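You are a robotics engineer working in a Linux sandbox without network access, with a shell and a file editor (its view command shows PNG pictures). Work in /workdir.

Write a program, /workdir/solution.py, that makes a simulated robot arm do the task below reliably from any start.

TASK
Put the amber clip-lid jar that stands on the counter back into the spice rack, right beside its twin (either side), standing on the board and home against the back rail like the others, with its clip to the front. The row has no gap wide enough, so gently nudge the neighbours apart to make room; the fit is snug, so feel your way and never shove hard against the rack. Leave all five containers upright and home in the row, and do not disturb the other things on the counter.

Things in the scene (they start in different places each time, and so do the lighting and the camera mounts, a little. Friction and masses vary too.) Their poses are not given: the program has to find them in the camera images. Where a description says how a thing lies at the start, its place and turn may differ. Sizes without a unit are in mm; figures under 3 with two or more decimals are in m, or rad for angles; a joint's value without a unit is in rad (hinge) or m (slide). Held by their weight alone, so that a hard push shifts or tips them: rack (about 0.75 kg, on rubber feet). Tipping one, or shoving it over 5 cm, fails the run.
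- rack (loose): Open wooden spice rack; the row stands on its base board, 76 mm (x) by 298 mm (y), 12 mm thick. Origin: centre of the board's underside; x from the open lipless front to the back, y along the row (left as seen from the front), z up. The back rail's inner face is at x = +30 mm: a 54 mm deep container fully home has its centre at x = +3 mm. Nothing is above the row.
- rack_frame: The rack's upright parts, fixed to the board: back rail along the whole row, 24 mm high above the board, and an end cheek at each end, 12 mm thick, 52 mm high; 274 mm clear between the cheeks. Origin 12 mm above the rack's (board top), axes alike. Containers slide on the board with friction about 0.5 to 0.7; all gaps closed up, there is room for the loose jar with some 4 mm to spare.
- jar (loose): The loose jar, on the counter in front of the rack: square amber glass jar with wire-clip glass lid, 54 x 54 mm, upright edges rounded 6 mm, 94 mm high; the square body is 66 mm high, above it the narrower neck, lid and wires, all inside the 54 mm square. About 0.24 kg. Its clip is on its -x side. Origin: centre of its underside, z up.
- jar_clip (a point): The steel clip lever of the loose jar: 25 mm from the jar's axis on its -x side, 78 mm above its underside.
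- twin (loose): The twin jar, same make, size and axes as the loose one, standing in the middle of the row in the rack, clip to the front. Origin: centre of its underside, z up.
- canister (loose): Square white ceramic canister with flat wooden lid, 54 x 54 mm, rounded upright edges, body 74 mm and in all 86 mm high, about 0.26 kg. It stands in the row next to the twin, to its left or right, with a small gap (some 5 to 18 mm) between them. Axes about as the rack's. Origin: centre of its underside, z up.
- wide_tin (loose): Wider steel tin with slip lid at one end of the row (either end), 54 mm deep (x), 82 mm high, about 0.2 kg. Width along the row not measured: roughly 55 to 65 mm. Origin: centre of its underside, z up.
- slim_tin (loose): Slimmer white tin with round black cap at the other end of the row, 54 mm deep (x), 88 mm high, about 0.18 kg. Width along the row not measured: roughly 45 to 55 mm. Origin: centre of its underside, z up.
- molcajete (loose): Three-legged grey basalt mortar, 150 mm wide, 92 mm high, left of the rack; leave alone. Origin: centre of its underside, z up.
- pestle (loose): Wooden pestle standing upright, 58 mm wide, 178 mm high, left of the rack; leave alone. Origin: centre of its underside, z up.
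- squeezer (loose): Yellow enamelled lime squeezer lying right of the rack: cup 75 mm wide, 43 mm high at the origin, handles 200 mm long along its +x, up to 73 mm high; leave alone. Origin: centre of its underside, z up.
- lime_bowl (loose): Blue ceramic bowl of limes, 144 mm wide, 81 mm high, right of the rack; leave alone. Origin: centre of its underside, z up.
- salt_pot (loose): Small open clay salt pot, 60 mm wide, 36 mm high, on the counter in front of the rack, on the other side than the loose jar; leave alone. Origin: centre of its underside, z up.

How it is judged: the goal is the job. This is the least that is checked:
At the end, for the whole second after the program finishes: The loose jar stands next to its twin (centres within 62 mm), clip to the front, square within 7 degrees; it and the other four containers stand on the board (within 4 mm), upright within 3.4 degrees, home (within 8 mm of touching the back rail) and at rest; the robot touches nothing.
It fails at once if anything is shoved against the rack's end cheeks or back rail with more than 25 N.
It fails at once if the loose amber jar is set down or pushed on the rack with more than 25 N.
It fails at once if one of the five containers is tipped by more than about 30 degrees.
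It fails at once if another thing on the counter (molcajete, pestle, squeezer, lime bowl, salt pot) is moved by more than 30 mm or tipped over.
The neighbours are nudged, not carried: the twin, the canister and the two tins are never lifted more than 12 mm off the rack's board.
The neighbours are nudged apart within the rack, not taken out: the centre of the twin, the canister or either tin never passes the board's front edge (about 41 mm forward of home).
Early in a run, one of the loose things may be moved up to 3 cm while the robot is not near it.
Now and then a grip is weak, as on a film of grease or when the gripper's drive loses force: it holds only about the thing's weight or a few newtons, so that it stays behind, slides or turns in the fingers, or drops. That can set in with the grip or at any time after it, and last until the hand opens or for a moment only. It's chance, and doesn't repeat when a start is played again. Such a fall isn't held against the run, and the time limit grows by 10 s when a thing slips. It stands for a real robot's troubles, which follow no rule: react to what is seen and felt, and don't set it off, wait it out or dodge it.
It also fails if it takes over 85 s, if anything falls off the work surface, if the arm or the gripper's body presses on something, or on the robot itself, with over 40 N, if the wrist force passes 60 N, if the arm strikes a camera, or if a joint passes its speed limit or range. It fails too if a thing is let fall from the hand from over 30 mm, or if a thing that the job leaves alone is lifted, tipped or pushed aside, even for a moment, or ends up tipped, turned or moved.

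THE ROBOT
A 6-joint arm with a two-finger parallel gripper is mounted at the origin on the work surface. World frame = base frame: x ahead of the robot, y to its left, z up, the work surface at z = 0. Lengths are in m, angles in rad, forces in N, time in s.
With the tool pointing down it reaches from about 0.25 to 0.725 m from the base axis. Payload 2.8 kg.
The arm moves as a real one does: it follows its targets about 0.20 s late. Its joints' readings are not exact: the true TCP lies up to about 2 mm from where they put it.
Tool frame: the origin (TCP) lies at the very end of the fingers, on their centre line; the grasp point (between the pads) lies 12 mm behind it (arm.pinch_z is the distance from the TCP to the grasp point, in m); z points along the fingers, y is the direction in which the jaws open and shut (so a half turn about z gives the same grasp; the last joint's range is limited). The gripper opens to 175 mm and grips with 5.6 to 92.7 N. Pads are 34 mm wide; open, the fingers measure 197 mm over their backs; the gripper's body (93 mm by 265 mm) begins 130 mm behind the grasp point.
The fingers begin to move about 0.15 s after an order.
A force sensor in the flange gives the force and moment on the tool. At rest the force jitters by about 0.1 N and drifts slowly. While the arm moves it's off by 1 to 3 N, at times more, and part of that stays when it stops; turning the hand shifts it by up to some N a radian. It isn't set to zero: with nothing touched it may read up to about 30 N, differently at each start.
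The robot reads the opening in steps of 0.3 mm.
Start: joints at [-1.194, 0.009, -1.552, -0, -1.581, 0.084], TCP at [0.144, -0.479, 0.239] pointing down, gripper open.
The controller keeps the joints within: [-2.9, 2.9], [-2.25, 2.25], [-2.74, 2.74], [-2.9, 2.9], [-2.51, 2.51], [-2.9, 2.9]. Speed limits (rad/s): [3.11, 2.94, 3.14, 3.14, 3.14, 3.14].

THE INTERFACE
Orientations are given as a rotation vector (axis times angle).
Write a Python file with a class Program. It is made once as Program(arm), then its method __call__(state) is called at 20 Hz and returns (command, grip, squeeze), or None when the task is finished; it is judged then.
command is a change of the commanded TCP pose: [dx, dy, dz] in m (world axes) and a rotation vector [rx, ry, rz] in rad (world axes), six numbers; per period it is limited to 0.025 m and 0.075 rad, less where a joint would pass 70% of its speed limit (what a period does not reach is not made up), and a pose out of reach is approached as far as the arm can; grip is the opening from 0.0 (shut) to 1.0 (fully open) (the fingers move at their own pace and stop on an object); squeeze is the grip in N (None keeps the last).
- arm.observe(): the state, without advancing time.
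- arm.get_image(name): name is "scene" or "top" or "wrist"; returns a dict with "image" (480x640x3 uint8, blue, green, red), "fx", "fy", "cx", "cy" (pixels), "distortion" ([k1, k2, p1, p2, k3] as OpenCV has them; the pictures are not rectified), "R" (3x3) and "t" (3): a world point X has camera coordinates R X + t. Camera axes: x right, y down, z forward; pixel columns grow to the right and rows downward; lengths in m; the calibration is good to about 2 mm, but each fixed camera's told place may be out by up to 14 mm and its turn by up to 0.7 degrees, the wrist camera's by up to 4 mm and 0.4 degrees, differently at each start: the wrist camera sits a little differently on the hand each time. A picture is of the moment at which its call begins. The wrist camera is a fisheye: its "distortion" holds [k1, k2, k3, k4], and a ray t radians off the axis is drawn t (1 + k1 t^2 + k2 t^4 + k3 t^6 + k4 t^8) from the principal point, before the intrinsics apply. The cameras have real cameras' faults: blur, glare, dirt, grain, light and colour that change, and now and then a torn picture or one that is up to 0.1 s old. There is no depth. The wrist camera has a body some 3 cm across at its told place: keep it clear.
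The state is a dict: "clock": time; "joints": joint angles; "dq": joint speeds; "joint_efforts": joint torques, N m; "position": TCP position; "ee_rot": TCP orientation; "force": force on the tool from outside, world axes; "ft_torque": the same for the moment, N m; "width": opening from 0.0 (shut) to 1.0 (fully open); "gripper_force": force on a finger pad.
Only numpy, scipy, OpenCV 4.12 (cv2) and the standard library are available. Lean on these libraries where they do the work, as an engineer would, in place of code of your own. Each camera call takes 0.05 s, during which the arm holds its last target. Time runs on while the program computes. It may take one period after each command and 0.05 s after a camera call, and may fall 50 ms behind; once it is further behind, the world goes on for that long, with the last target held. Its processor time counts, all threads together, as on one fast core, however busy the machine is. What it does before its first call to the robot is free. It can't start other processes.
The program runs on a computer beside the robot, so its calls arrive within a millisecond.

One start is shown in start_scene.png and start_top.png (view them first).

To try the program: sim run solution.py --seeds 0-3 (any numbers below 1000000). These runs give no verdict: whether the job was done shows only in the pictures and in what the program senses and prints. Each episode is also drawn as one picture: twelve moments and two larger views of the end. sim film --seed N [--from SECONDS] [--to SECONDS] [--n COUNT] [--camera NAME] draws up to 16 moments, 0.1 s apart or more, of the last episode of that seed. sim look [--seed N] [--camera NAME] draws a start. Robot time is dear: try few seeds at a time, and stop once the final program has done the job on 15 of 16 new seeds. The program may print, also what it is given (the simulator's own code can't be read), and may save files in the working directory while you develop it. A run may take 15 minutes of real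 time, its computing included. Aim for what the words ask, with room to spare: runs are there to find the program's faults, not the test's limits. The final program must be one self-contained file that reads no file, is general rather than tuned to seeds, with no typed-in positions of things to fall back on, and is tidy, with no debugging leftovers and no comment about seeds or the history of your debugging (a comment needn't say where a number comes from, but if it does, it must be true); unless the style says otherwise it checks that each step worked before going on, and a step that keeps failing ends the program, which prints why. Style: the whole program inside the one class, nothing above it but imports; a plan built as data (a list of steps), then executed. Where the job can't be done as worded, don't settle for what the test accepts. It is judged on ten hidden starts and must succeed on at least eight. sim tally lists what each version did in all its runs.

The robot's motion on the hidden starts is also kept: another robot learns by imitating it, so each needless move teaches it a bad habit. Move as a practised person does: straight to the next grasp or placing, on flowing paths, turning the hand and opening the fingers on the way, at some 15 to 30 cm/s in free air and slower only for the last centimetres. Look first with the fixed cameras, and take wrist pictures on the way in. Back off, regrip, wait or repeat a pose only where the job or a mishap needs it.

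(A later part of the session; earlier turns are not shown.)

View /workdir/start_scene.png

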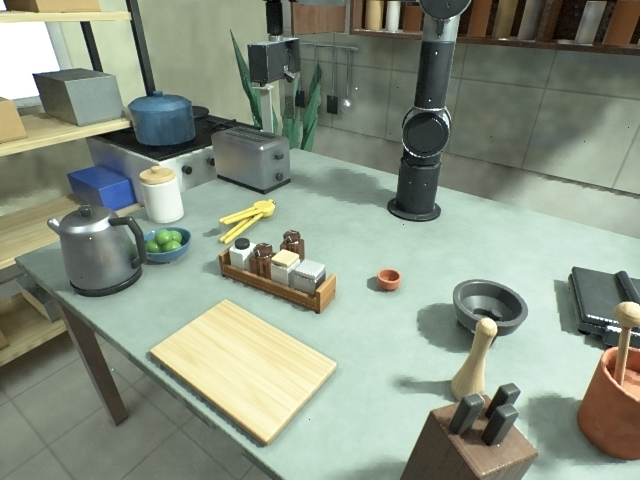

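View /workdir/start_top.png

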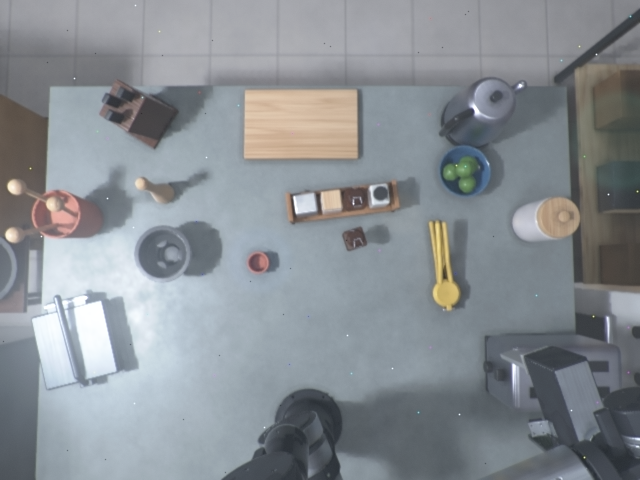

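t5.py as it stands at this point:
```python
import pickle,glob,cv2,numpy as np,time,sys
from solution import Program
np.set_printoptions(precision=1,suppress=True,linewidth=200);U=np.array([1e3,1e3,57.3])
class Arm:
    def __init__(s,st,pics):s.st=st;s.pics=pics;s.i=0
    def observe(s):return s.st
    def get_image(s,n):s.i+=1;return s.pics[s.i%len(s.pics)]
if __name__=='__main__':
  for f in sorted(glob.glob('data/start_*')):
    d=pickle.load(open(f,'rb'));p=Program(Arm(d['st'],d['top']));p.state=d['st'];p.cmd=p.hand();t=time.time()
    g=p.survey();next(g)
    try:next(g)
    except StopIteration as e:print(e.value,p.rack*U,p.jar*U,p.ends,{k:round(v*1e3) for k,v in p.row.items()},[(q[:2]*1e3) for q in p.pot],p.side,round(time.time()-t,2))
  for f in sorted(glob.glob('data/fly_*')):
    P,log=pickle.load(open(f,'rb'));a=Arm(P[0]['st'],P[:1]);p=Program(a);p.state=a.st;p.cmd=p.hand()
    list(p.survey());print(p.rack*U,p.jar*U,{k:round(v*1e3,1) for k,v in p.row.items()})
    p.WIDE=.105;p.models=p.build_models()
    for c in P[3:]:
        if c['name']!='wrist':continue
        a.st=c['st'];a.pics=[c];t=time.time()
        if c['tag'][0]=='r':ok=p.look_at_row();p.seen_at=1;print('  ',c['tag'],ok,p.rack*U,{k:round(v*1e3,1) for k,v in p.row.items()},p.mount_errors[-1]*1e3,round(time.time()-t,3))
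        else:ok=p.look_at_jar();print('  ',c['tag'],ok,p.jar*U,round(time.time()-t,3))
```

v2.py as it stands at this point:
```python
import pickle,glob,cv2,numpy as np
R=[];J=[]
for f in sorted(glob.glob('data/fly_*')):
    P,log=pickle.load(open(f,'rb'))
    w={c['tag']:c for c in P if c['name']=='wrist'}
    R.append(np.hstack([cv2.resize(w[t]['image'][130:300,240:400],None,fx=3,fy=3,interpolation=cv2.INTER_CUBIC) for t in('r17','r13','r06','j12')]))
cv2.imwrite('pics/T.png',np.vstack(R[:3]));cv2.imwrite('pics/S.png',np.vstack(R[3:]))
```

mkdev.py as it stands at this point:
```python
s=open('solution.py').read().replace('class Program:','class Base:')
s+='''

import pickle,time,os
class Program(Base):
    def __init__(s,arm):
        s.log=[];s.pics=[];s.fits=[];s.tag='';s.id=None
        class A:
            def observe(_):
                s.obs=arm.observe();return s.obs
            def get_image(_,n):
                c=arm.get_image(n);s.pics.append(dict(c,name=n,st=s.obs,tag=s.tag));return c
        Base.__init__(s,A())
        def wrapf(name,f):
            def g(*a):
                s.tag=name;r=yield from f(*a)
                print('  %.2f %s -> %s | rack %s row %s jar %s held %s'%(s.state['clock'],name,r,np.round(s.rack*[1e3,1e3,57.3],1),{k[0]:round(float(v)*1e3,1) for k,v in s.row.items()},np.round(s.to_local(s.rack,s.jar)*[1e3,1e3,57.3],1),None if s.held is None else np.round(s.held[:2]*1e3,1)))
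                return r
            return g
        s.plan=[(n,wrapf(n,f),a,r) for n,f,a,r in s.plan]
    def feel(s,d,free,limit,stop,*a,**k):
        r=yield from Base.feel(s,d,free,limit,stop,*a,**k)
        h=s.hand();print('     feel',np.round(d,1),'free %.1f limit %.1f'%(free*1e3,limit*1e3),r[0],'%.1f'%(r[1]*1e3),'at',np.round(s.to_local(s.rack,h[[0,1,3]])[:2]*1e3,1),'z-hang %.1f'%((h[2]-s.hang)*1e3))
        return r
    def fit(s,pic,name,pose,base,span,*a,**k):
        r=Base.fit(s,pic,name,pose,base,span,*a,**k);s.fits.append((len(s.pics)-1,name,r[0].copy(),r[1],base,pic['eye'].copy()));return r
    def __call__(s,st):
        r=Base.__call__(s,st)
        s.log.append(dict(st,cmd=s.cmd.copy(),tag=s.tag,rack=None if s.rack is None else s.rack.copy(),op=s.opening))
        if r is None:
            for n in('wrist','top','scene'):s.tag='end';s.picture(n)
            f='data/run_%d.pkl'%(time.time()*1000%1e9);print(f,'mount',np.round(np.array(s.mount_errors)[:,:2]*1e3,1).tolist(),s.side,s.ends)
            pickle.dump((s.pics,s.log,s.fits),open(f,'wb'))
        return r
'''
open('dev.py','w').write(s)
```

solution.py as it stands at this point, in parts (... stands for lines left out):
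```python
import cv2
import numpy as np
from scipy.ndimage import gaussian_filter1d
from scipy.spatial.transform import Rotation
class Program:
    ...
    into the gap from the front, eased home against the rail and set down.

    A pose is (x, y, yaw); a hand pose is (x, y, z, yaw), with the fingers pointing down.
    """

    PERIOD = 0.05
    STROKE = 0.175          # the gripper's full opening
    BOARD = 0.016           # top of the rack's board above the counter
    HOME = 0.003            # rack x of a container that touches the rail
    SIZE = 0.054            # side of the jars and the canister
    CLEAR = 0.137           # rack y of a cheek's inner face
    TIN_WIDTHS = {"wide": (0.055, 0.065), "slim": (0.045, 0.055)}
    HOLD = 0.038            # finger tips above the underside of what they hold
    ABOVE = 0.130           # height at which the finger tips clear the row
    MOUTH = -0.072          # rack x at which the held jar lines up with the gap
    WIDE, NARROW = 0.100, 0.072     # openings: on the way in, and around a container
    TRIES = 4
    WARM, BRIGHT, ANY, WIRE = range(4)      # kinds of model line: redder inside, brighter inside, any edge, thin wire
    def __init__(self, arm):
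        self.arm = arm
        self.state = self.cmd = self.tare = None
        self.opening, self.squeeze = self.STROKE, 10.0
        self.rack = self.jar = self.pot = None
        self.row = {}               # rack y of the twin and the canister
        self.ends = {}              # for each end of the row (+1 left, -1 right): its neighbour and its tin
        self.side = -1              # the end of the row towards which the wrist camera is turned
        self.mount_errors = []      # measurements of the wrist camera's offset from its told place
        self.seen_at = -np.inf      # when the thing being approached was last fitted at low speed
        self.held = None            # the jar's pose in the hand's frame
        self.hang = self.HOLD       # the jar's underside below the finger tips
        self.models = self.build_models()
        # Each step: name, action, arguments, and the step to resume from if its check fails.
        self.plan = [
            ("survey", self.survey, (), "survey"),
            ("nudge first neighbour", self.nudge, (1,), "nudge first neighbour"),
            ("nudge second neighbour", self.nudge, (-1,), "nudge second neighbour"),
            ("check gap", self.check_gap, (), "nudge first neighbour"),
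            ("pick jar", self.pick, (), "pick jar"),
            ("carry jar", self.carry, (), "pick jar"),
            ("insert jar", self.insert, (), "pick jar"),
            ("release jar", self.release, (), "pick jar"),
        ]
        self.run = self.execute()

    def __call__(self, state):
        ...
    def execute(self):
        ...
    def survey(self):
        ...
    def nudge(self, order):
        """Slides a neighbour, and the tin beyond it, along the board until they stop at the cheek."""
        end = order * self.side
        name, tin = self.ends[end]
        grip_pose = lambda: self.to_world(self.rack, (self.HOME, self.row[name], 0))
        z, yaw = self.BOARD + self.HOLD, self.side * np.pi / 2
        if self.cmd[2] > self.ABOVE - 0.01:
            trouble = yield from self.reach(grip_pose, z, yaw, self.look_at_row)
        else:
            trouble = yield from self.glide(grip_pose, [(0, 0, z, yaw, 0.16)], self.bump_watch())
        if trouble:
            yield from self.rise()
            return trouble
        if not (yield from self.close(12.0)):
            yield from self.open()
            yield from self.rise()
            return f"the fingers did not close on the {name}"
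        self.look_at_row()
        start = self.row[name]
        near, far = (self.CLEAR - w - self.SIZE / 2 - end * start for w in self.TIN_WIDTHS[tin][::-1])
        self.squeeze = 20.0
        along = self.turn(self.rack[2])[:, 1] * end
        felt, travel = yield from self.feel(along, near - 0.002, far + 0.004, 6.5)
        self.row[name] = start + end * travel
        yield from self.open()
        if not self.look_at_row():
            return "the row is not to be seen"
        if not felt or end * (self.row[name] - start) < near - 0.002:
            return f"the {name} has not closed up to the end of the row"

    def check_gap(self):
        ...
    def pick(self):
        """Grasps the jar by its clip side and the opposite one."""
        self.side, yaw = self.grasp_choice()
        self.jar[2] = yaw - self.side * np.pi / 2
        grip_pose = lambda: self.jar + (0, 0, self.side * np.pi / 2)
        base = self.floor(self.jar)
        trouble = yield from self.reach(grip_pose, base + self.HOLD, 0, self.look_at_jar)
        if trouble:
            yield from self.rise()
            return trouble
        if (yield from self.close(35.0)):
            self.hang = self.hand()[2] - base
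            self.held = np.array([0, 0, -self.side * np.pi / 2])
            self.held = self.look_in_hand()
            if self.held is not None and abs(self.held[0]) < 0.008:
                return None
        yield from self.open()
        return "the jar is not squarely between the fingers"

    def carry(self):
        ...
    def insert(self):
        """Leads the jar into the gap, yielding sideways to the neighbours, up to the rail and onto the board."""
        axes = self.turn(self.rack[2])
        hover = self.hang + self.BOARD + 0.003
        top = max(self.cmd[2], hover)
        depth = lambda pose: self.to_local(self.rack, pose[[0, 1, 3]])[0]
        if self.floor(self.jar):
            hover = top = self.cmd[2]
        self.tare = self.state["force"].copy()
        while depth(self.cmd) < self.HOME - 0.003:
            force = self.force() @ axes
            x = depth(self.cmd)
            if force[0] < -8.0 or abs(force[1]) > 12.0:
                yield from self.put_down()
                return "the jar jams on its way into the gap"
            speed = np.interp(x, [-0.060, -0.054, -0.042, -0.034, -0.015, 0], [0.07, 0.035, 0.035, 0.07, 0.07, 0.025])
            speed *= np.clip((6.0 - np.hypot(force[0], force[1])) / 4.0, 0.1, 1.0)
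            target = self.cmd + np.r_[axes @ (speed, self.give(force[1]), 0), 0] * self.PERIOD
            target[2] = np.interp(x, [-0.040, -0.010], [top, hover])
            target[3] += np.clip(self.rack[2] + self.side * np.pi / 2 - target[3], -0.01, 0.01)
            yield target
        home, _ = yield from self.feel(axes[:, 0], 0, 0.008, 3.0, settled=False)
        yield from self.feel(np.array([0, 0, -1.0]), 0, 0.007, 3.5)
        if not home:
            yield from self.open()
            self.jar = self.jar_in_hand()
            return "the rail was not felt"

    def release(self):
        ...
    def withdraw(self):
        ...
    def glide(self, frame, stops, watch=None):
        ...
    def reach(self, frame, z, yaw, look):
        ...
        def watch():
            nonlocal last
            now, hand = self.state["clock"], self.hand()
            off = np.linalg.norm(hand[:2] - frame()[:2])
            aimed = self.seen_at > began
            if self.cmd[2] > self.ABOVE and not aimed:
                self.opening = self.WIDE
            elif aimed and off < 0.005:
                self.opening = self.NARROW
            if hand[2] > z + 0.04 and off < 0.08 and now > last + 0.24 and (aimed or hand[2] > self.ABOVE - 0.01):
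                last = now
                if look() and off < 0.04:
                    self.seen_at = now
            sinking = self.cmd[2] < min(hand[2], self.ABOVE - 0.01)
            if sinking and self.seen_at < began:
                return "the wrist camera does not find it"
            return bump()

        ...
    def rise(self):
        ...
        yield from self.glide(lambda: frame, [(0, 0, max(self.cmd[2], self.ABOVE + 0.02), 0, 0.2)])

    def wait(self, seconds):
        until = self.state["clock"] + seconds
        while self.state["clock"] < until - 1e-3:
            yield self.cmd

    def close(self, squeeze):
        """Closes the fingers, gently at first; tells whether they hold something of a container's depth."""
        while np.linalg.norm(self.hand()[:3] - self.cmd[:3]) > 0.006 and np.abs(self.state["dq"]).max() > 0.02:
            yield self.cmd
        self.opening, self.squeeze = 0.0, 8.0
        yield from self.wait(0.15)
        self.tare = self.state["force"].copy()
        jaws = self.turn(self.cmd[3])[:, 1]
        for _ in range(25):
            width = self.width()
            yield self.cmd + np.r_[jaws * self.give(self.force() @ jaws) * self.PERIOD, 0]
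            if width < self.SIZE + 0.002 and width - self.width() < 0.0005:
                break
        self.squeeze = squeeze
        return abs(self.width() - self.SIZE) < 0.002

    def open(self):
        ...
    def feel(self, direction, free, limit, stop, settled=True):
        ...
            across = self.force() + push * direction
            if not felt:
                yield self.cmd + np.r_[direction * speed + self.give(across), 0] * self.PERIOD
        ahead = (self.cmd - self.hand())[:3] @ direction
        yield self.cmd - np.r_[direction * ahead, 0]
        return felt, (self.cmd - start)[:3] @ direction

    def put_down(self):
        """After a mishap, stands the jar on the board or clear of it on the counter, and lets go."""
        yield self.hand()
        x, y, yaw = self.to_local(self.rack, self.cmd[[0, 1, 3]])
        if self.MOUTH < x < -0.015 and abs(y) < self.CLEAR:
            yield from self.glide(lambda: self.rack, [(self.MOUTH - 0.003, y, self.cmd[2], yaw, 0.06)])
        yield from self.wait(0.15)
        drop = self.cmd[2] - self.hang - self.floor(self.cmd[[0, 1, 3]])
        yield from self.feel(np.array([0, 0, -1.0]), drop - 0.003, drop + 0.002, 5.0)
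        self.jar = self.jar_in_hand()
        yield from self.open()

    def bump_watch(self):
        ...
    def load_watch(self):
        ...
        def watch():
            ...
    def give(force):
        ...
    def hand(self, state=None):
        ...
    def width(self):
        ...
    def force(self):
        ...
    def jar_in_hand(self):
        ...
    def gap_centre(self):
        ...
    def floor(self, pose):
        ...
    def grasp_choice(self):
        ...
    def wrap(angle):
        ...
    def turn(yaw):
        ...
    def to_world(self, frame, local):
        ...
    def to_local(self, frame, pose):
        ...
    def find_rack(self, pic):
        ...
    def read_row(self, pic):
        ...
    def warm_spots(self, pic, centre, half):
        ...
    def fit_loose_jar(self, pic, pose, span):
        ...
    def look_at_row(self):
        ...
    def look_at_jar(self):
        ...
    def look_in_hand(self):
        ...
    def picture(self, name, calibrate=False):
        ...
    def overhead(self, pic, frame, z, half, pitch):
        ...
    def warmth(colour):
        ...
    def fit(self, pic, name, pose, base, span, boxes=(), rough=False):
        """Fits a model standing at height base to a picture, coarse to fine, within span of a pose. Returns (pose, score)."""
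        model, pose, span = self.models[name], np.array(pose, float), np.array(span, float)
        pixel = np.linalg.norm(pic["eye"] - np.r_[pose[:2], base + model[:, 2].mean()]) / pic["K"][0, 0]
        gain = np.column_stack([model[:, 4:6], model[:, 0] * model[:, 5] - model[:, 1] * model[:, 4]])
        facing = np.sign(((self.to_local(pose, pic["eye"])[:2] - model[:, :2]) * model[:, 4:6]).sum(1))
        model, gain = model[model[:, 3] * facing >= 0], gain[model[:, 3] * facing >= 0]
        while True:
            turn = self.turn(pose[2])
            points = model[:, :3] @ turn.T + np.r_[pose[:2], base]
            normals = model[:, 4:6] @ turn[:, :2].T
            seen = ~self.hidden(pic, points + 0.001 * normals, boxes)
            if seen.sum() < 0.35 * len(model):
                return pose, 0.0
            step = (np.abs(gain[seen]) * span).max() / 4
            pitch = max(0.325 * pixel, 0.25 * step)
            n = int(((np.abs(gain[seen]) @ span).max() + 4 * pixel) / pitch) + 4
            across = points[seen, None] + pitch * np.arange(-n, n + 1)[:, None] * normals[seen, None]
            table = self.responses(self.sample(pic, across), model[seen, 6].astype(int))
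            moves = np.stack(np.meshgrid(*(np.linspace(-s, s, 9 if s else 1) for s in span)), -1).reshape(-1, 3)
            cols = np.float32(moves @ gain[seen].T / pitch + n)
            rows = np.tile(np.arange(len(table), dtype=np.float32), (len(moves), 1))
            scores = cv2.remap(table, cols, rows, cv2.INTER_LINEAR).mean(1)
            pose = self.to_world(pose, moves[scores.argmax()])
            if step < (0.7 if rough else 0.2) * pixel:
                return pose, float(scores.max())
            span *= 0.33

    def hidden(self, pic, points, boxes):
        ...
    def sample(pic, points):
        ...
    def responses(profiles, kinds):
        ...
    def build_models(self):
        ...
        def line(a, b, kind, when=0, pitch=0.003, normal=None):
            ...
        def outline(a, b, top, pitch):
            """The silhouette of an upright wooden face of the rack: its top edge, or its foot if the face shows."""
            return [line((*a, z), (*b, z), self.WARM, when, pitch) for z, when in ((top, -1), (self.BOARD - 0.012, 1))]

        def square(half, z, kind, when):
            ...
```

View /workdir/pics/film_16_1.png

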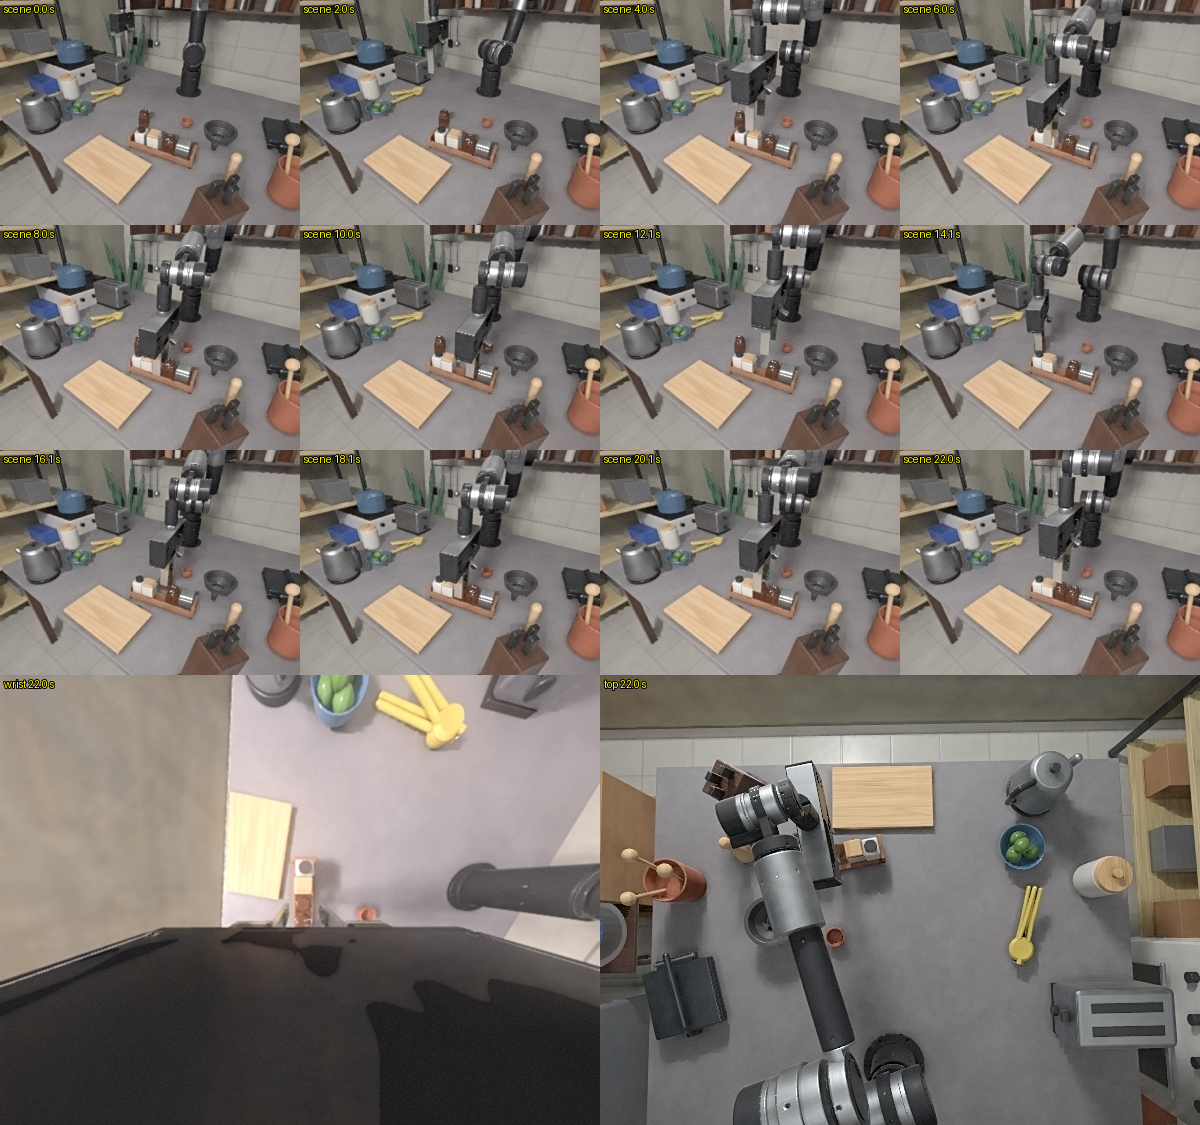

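```bash
cd /workdir; python3 - <<'E'
s=open('solution.py').read()
def rep(a,b):
    global s
    assert s.count(a)==1,a
    s=s.replace(a,b)
rep("BOARD = 0.016 ","BOARD = 0.012 ")
rep("(self.BOARD - 0.012, 1)","(0.0, 1)")
rep("seen.sum() < 0.35 * len(model)","seen.sum() < 15")
a=s.index("    def close(self");b=s.index("    def put_down")
s=s[:a]+'''    def close(self):
        """Closes the fingers lightly; tells whether they hold something of a container's depth."""
        while np.linalg.norm(self.hand()[:3] - self.cmd[:3]) > 0.006 and np.abs(self.state["dq"]).max() > 0.02:
            yield self.cmd
        self.opening, self.squeeze = 0.0, self.LIGHT
        yield from self.wait(0.15)
        self.tare = self.state["force"].copy()
        # The arm stops a little short of its target; without this it would go on to press the thing down.
        yield np.r_[self.cmd[:2], max(self.cmd[2], self.hand()[2]), self.cmd[3]]
        for _ in range(25):
            width = self.width()
            yield self.cmd + np.r_[self.give(self.force()), 0] * self.PERIOD
            if width < self.SIZE + 0.003 and width - self.width() < 0.003:
                break
        return abs(self.width() - self.SIZE) < 0.002

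    def open(self):
        self.opening = self.NARROW
        for _ in range(20):
            yield self.cmd
            if self.width() > self.NARROW - 0.008:
                break

    def feel(self, direction, free, limit):
        """Moves briskly for the free distance, then creeps until the resistance jumps. Returns (felt, travel)."""
        start, speed, pushes, felt = self.cmd.copy(), 0.0, [], False
        travel = 0.0
        while travel < limit:
            force = self.force()
            push = -force @ direction
            across = force + push * direction
            pushes.append(push)
            jump = push - np.median(pushes[-8:]) if travel > free - 0.002 else 0
            felt = jump > 2.5 or push > 6.0 + 0.6 * np.linalg.norm(across)
            if felt:
                break
            left = free - (self.cmd - start)[:3] @ direction
            speed = min(speed + 0.02, np.clip(5 * left, 0.010, 0.07))
            yield self.cmd + np.r_[direction * speed + self.give(across), 0] * self.PERIOD
            travel = (self.hand() - start)[:3] @ direction
        ahead = (self.cmd - self.hand())[:3] @ direction
        yield self.cmd - np.r_[direction * (ahead + 0.0004), 0]
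        return felt, travel

'''+s[b:]
rep("    TRIES = 4\n","    LIGHT, FIRM = 10.0, 35.0        # grips: for sliding a neighbour, and for carrying the jar\n    TRIES = 4\n")
rep("self.STROKE, 10.0","self.STROKE, self.LIGHT")
rep("self.close(12.0)","self.close()")
rep("""        if (yield from self.close(35.0)):
""","""        if (yield from self.close()):
            self.squeeze = self.FIRM
""")
rep("""        self.squeeze = 20.0
""","""        if order < 0:
            rest = 2 * self.SIZE + self.SPARE + end * (self.row[self.ends[-end][0]] - start)
            near = max(near, min(rest, far) - 0.002)
""")
rep("    HOLD =","    SPARE = 0.004           # room left in the full row\n    HOLD =")
rep("far + 0.004, 6.5)","far + 0.004)")
rep("0, 0.008, 3.0, settled=False)","0, 0.008)")
rep("0, 0.007, 3.5)","0, 0.007)")
rep("drop + 0.002, 5.0)","drop + 0.002)")
rep("""        drop = self.cmd[2]""","""        self.tare = self.state["force"].copy()
        drop = self.cmd[2]""")
rep("""            sinking = self.cmd[2] < min(hand[2], self.ABOVE - 0.01)
""","""            sinking = self.cmd[2] < min(hand[2] - 0.01, self.ABOVE - 0.01)
""")
open('solution.py','w').write(s)
E
cat > t6.py <<'E'
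import pickle,glob,cv2,numpy as np,sys,re
from t5 import Arm
import solution
np.set_printoptions(precision=1,suppress=True,linewidth=200);U=np.array([1e3,1e3,57.3])
def load(files):
    p=solution.Program(None);out=[]
    for f in files:
        P,log,F=pickle.load(open(f,'rb'))
        for i,name,pose,score,base,eye in F:
            c=P[i]
            if c['name']!='wrist' or name=='pads':continue
            p.arm=Arm(c['st'],[c]);pic=p.picture('wrist');pic['eye']=eye
            out.append(dict(f=f,i=i,name=name,pose=pose,score=score,base=base,pic=pic,t=c['st']['clock'],tag=c['tag'],v=np.abs(c['st']['dq']).max()))
    return out
def draw(p,d,size=(76,76),k=4):
    w=d['pic'];m=p.models[d['name']];pose=d['pose']
    fac=np.sign(((p.to_local(pose,w['eye'])[:2]-m[:,:2])*m[:,4:6]).sum(1));m=m[m[:,3]*fac>=0]
    X=m[:,:3]@p.turn(pose[2]).T+np.r_[pose[:2],d['base']];h=p.hidden(w,X,());X=X[~h] if (~h).any() else X
    r=(X-w['eye'])@w['R'].T;u=cv2.fisheye.distortPoints((r[:,:2]/r[:,2:])[None],w['K'],w['D'])[0]
    if d['name']=='rack':size=(152,152);k=2
    o=((u.min(0)+u.max(0))/2-np.array(size)/2).astype(int)
    im=cv2.resize(w['image'][o[1]:o[1]+size[1],o[0]:o[0]+size[0]].astype('u1'),None,fx=k,fy=k,interpolation=cv2.INTER_CUBIC)
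    for q in (u-o+.5)*k: cv2.circle(im,tuple(int(round(v)) for v in q),1,(255,0,0),-1)
    cv2.putText(im,'%s %.1f %.2f'%(d['name'],d['t'],d['score']),(2,14),0,.5,(0,140,0),2);return im
def sheet(A,n=6):
    A=A+[A[0]*0]*(-len(A)%n);cv2.imwrite('pics/T.png',np.vstack([np.hstack(A[i:i+n]) for i in range(0,len(A),n)]))
if __name__=='__main__':
    p=solution.Program(None);D=load(sys.argv[2:])
    D=[d for d in D if re.match(sys.argv[1],d['name'])]
    for d in D:print(d['f'][-8:-4],'%.2f'%d['t'],d['tag'],d['name'],d['pose']*U,'%.2f'%d['score'],'v %.2f'%d['v'])
    sheet([draw(p,d) for d in D][:36])
E
python3 mkdev.py; sim run dev.py --seeds 0,2,3
```

```text
seed 0: stopped at 4.26 s: the program stopped with an error, or used up its computing time (4.26 s, 0.06 s of it while the program computed)
  peaks (forces smoothed over 0.04 s; joint_speed as a share of its limit): {'wrist_N': 7.48, 'joint_speed': 0.24}
  printed:
    Traceback (most recent call last):
      File "/workdir/dev.py", line 706, in __call__
        r=Base.__call__(s,st)
      File "/workdir/dev.py", line 63, in __call__
        target = next(self.run, None)
      File "/workdir/dev.py", line 78, in execute
        trouble = yield from action(*args)
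                  ^^^^^^^^^^^^^^^^^^^^^^^^
      File "/workdir/dev.py", line 694, in g
        s.tag=name;r=yield from f(*a)
                     ^^^^^^^^^^^^^^^^
      File "/workdir/dev.py", line 137, in nudge
        felt, travel = yield from self.feel(along, near - 0.002, far + 0.004)
                                  ~~~~~~~~~^^^^^^^^^^^^^^^^^^^^^^^^^^^^^^^^^^
    TypeError: Program.feel() missing 1 required positional argument: 'stop'
      0.05 survey -> None | rack [600.9 -82.7 -11.8] row {'c': 31.6, 't': -33.9} jar [-151.8  -89.2   70.3] held None
seed 2: stopped at 4.20 s: the program stopped with an error, or used up its computing time (4.2 s, 0.1 s of it while the program computed)
  peaks (forces smoothed over 0.04 s; joint_speed as a share of its limit): {'wrist_N': 4.37, 'joint_speed': 0.24}
  printed:
    Traceback (most recent call last):
      File "/workdir/dev.py", line 706, in __call__
        r=Base.__call__(s,st)
      File "/workdir/dev.py", line 63, in __call__
        target = next(self.run, None)
      File "/workdir/dev.py", line 78, in execute
        trouble = yield from action(*args)
                  ^^^^^^^^^^^^^^^^^^^^^^^^
      File "/workdir/dev.py", line 694, in g
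        s.tag=name;r=yield from f(*a)
                     ^^^^^^^^^^^^^^^^
      File "/workdir/dev.py", line 137, in nudge
        felt, travel = yield from self.feel(along, near - 0.002, far + 0.004)
                                  ~~~~~~~~~^^^^^^^^^^^^^^^^^^^^^^^^^^^^^^^^^^
    TypeError: Program.feel() missing 1 required positional argument: 'stop'
      0.05 survey -> None | rack [ 591.  -107.3  -10. ] row {'c': 33.7, 't': -31.8} jar [-83.2 282.2  92.9] held None
seed 3: stopped at 4.47 s: the program stopped with an error, or used up its computing time (4.47 s, 0.07 s of it while the program computed)
  peaks (forces smoothed over 0.04 s; joint_speed as a share of its limit): {'wrist_N': 1.83, 'joint_speed': 0.26}
  printed:
    Traceback (most recent call last):
      File "/workdir/dev.py", line 706, in __call__
        r=Base.__call__(s,st)
      File "/workdir/dev.py", line 63, in __call__
        target = next(self.run, None)
      File "/workdir/dev.py", line 78, in execute
        trouble = yield from action(*args)
                  ^^^^^^^^^^^^^^^^^^^^^^^^
      File "/workdir/dev.py", line 694, in g
        s.tag=name;r=yield from f(*a)
                     ^^^^^^^^^^^^^^^^
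      File "/workdir/dev.py", line 137, in nudge
        felt, travel = yield from self.feel(along, near - 0.002, far + 0.004)
                                  ~~~~~~~~~^^^^^^^^^^^^^^^^^^^^^^^^^^^^^^^^^^
    TypeError: Program.feel() missing 1 required positional argument: 'stop'
      0.05 survey -> None | rack [ 662.  -164.7    1.8] row {'c': -33.7, 't': 31.8} jar [-188.1  182.4  255.3] held None
seed 0 drawn, picture: /workdir/pics/film_19_0.png
seed 2 drawn, picture: /workdir/pics/film_19_2.png
seed 3 drawn, picture: /workdir/pics/film_19_3.png
3 run
```

```bash
cd /workdir; sed -i 's/limit,stop,\*a/limit,*a/g' mkdev.py; python3 mkdev.py; sim run dev.py --seeds 0,2,3
```

```text
seed 0: ran (18.8 s, 0.05 s of it while the program computed)
  peaks (forces smoothed over 0.04 s; joint_speed as a share of its limit): {'wrist_N': 10.22, 'joint_speed': 0.5}
  printed:
      0.05 survey -> None | rack [600.9 -82.7 -11.8] row {'c': 31.6, 't': -33.9} jar [-151.8  -89.2   70.3] held None
         feel [-0.2 -1.  -0. ] free 27.4 limit 43.4 True 32.4 at [ -2.1 -60.2] z-hang 15.6
      6.05 nudge first neighbour -> None | rack [599.5 -84.8 -11.4] row {'c': 39.1, 't': -59.1} jar [-151.5  -85.8   69.9] held None
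         feel [0.2 1.  0. ] free 14.1 limit 28.5 True 18.0 at [-2.  57.1] z-hang 12.5
      9.00 nudge second neighbour -> None | rack [601.3 -85.8 -11.9] row {'c': 50.4, 't': -62.6} jar [-152.6  -86.7   70.5] held None
      9.00 check gap -> None | rack [601.3 -85.8 -11.9] row {'c': 50.4, 't': -62.6} jar [-152.6  -86.7   70.5] held None
      12.10 pick jar -> None | rack [601.3 -85.8 -11.9] row {'c': 50.4, 't': -62.6} jar [-154.4 -104.8   70.5] held [-1.1  0.5]
      13.70 carry jar -> None | rack [601.3 -85.8 -11.9] row {'c': 50.4, 't': -62.6} jar [-154.4 -104.8   70.5] held [-1.1  0.5]
         feel [ 1.  -0.2  0. ] free 0.0 limit 8.0 True -0.9 at [-0.4 -7.4] z-hang 15.0
         feel [ 0.  0. -1.] free 0.0 limit 7.0 True 2.6 at [-1.9 -7.6] z-hang 12.4
      15.95 insert jar -> None | rack [601.3 -85.8 -11.9] row {'c': 50.4, 't': -62.6} jar [-154.4 -104.8   70.5] held [-1.1  0.5]
      16.20 release jar -> None | rack [599.1 -86.7 -11.9] row {'c': 50.4, 't': -61.0} jar [ 0.6 -5.1 -0. ] held [-1.1  0.5]
    The jar is home beside its twin.
    data/run_218248731.pkl mount [[-2.6, 8.0], [2.9, 1.8], [1.2, 4.7], [3.3, 1.0], [3.7, 0.8]] -1 {1: ('canister', 'wide'), -1: ('twin', 'slim')}
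seed 2: ran (20.55 s)
  peaks (forces smoothed over 0.04 s; joint_speed as a share of its limit): {'wrist_N': 8.13, 'joint_speed': 0.32}
  printed:
      0.05 survey -> None | rack [ 591.  -107.3  -10. ] row {'c': 33.7, 't': -31.8} jar [-83.2 282.2  92.9] held None
         feel [-0.2 -1.  -0. ] free 12.0 limit 28.0 True 17.9 at [  2.1 -48.5] z-hang 14.3
      5.75 nudge first neighbour -> None | rack [ 577.4 -110.   -10.1] row {'c': 43.8, 't': -48.6} jar [-70.8 287.1  93. ] held None
         feel [0.2 1.  0. ] free 15.9 limit 28.0 True 27.1 at [ 1.3 71.2] z-hang 13.2
      9.40 nudge second neighbour -> None | rack [ 575.1 -115.   -10.3] row {'c': 67.0, 't': -45.8} jar [-70.5 292.2  93.2] held None
      9.40 check gap -> None | rack [ 575.1 -115.   -10.3] row {'c': 67.0, 't': -45.8} jar [-70.5 292.2  93.2] held None
      12.75 pick jar -> None | rack [ 575.1 -115.   -10.3] row {'c': 67.0, 't': -45.8} jar [-71.7 297.2  93.1] held [-0.7  0. ]
      15.00 carry jar -> None | rack [ 575.1 -115.   -10.3] row {'c': 67.0, 't': -45.8} jar [-71.7 297.2  93.1] held [-0.7  0. ]
         feel [ 1.  -0.2  0. ] free 0.0 limit 8.0 True 3.1 at [ 4.4 10.7] z-hang 15.0
         feel [ 0.  0. -1.] free 0.0 limit 7.0 True 2.7 at [ 3.1 10.7] z-hang 12.3
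      17.70 insert jar -> None | rack [ 575.1 -115.   -10.3] row {'c': 67.0, 't': -45.8} jar [-71.7 297.2  93.1] held [-0.7  0. ]
      17.95 release jar -> None | rack [ 577.5 -109.3  -10.6] row {'c': 67.0, 't': -50.8} jar [1.8 5.3 0.2] held [-0.7  0. ]
    The jar is home beside its twin.
    data/run_218271148.pkl mount [[3.1, 0.8], [3.5, 1.2], [3.5, 1.2], [3.5, 1.2], [3.5, 1.1]] -1 {1: ('canister', 'slim'), -1: ('twin', 'wide')}
seed 3: ran (20.05 s)
  peaks (forces smoothed over 0.04 s; joint_speed as a share of its limit): {'wrist_N': 12.32, 'joint_speed': 0.52}
  printed:
      0.05 survey -> None | rack [ 662.  -164.7    1.8] row {'c': -33.7, 't': 31.8} jar [-188.1  182.4  255.3] held None
         feel [-0.  1.  0.] free 12.9 limit 28.9 True 17.4 at [ 1.  49.9] z-hang 15.0
      5.95 nudge first neighbour -> None | rack [ 658.5 -154.4    1.3] row {'c': -34.5, 't': 47.5} jar [-186.6  170.2  255.9] held None
         feel [ 0. -1. -0.] free 23.4 limit 32.0 True 26.2 at [  2.6 -63.4] z-hang 12.4
      8.80 nudge second neighbour -> None | rack [ 659.7 -147.     1.2] row {'c': -69.3, 't': 45.1} jar [-188.2  162.5  256. ] held None
      8.80 check gap -> None | rack [ 659.7 -147.     1.2] row {'c': -69.3, 't': 45.1} jar [-188.2  162.5  256. ] held None
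      12.35 pick jar -> None | rack [ 659.7 -147.     1.2] row {'c': -69.3, 't': 45.1} jar [-170.7  162.6 -103.9] held [-0.4 -0.3]
      14.70 carry jar -> None | rack [ 659.7 -147.     1.2] row {'c': -69.3, 't': 45.1} jar [-170.7  162.6 -103.9] held [-0.4 -0.3]
         feel [1. 0. 0.] free 0.0 limit 8.0 True 1.7 at [  2.4 -13.7] z-hang 15.3
         feel [ 0.  0. -1.] free 0.0 limit 7.0 True 2.4 at [  1.2 -13.4] z-hang 12.6
      17.20 insert jar -> None | rack [ 659.7 -147.     1.2] row {'c': -69.3, 't': 45.1} jar [-170.7  162.6 -103.9] held [-0.4 -0.3]
      17.45 release jar -> None | rack [ 659.1 -154.4    1.2] row {'c': -69.3, 't': 50.1} jar [ 2.2 -6.5 -0. ] held [-0.4 -0.3]
    The jar is home beside its twin.
    data/run_218258159.pkl mount [[0.6, 0.0], [0.6, -0.0], [0.6, 0.0], [0.6, -0.0], [0.6, -0.0]] 1 {1: ('twin', 'wide'), -1: ('canister', 'slim')}
seed 0 drawn, picture: /workdir/pics/film_22_0.png
seed 2 drawn, picture: /workdir/pics/film_22_2.png
seed 3 drawn, picture: /workdir/pics/film_22_3.png
3 run
```

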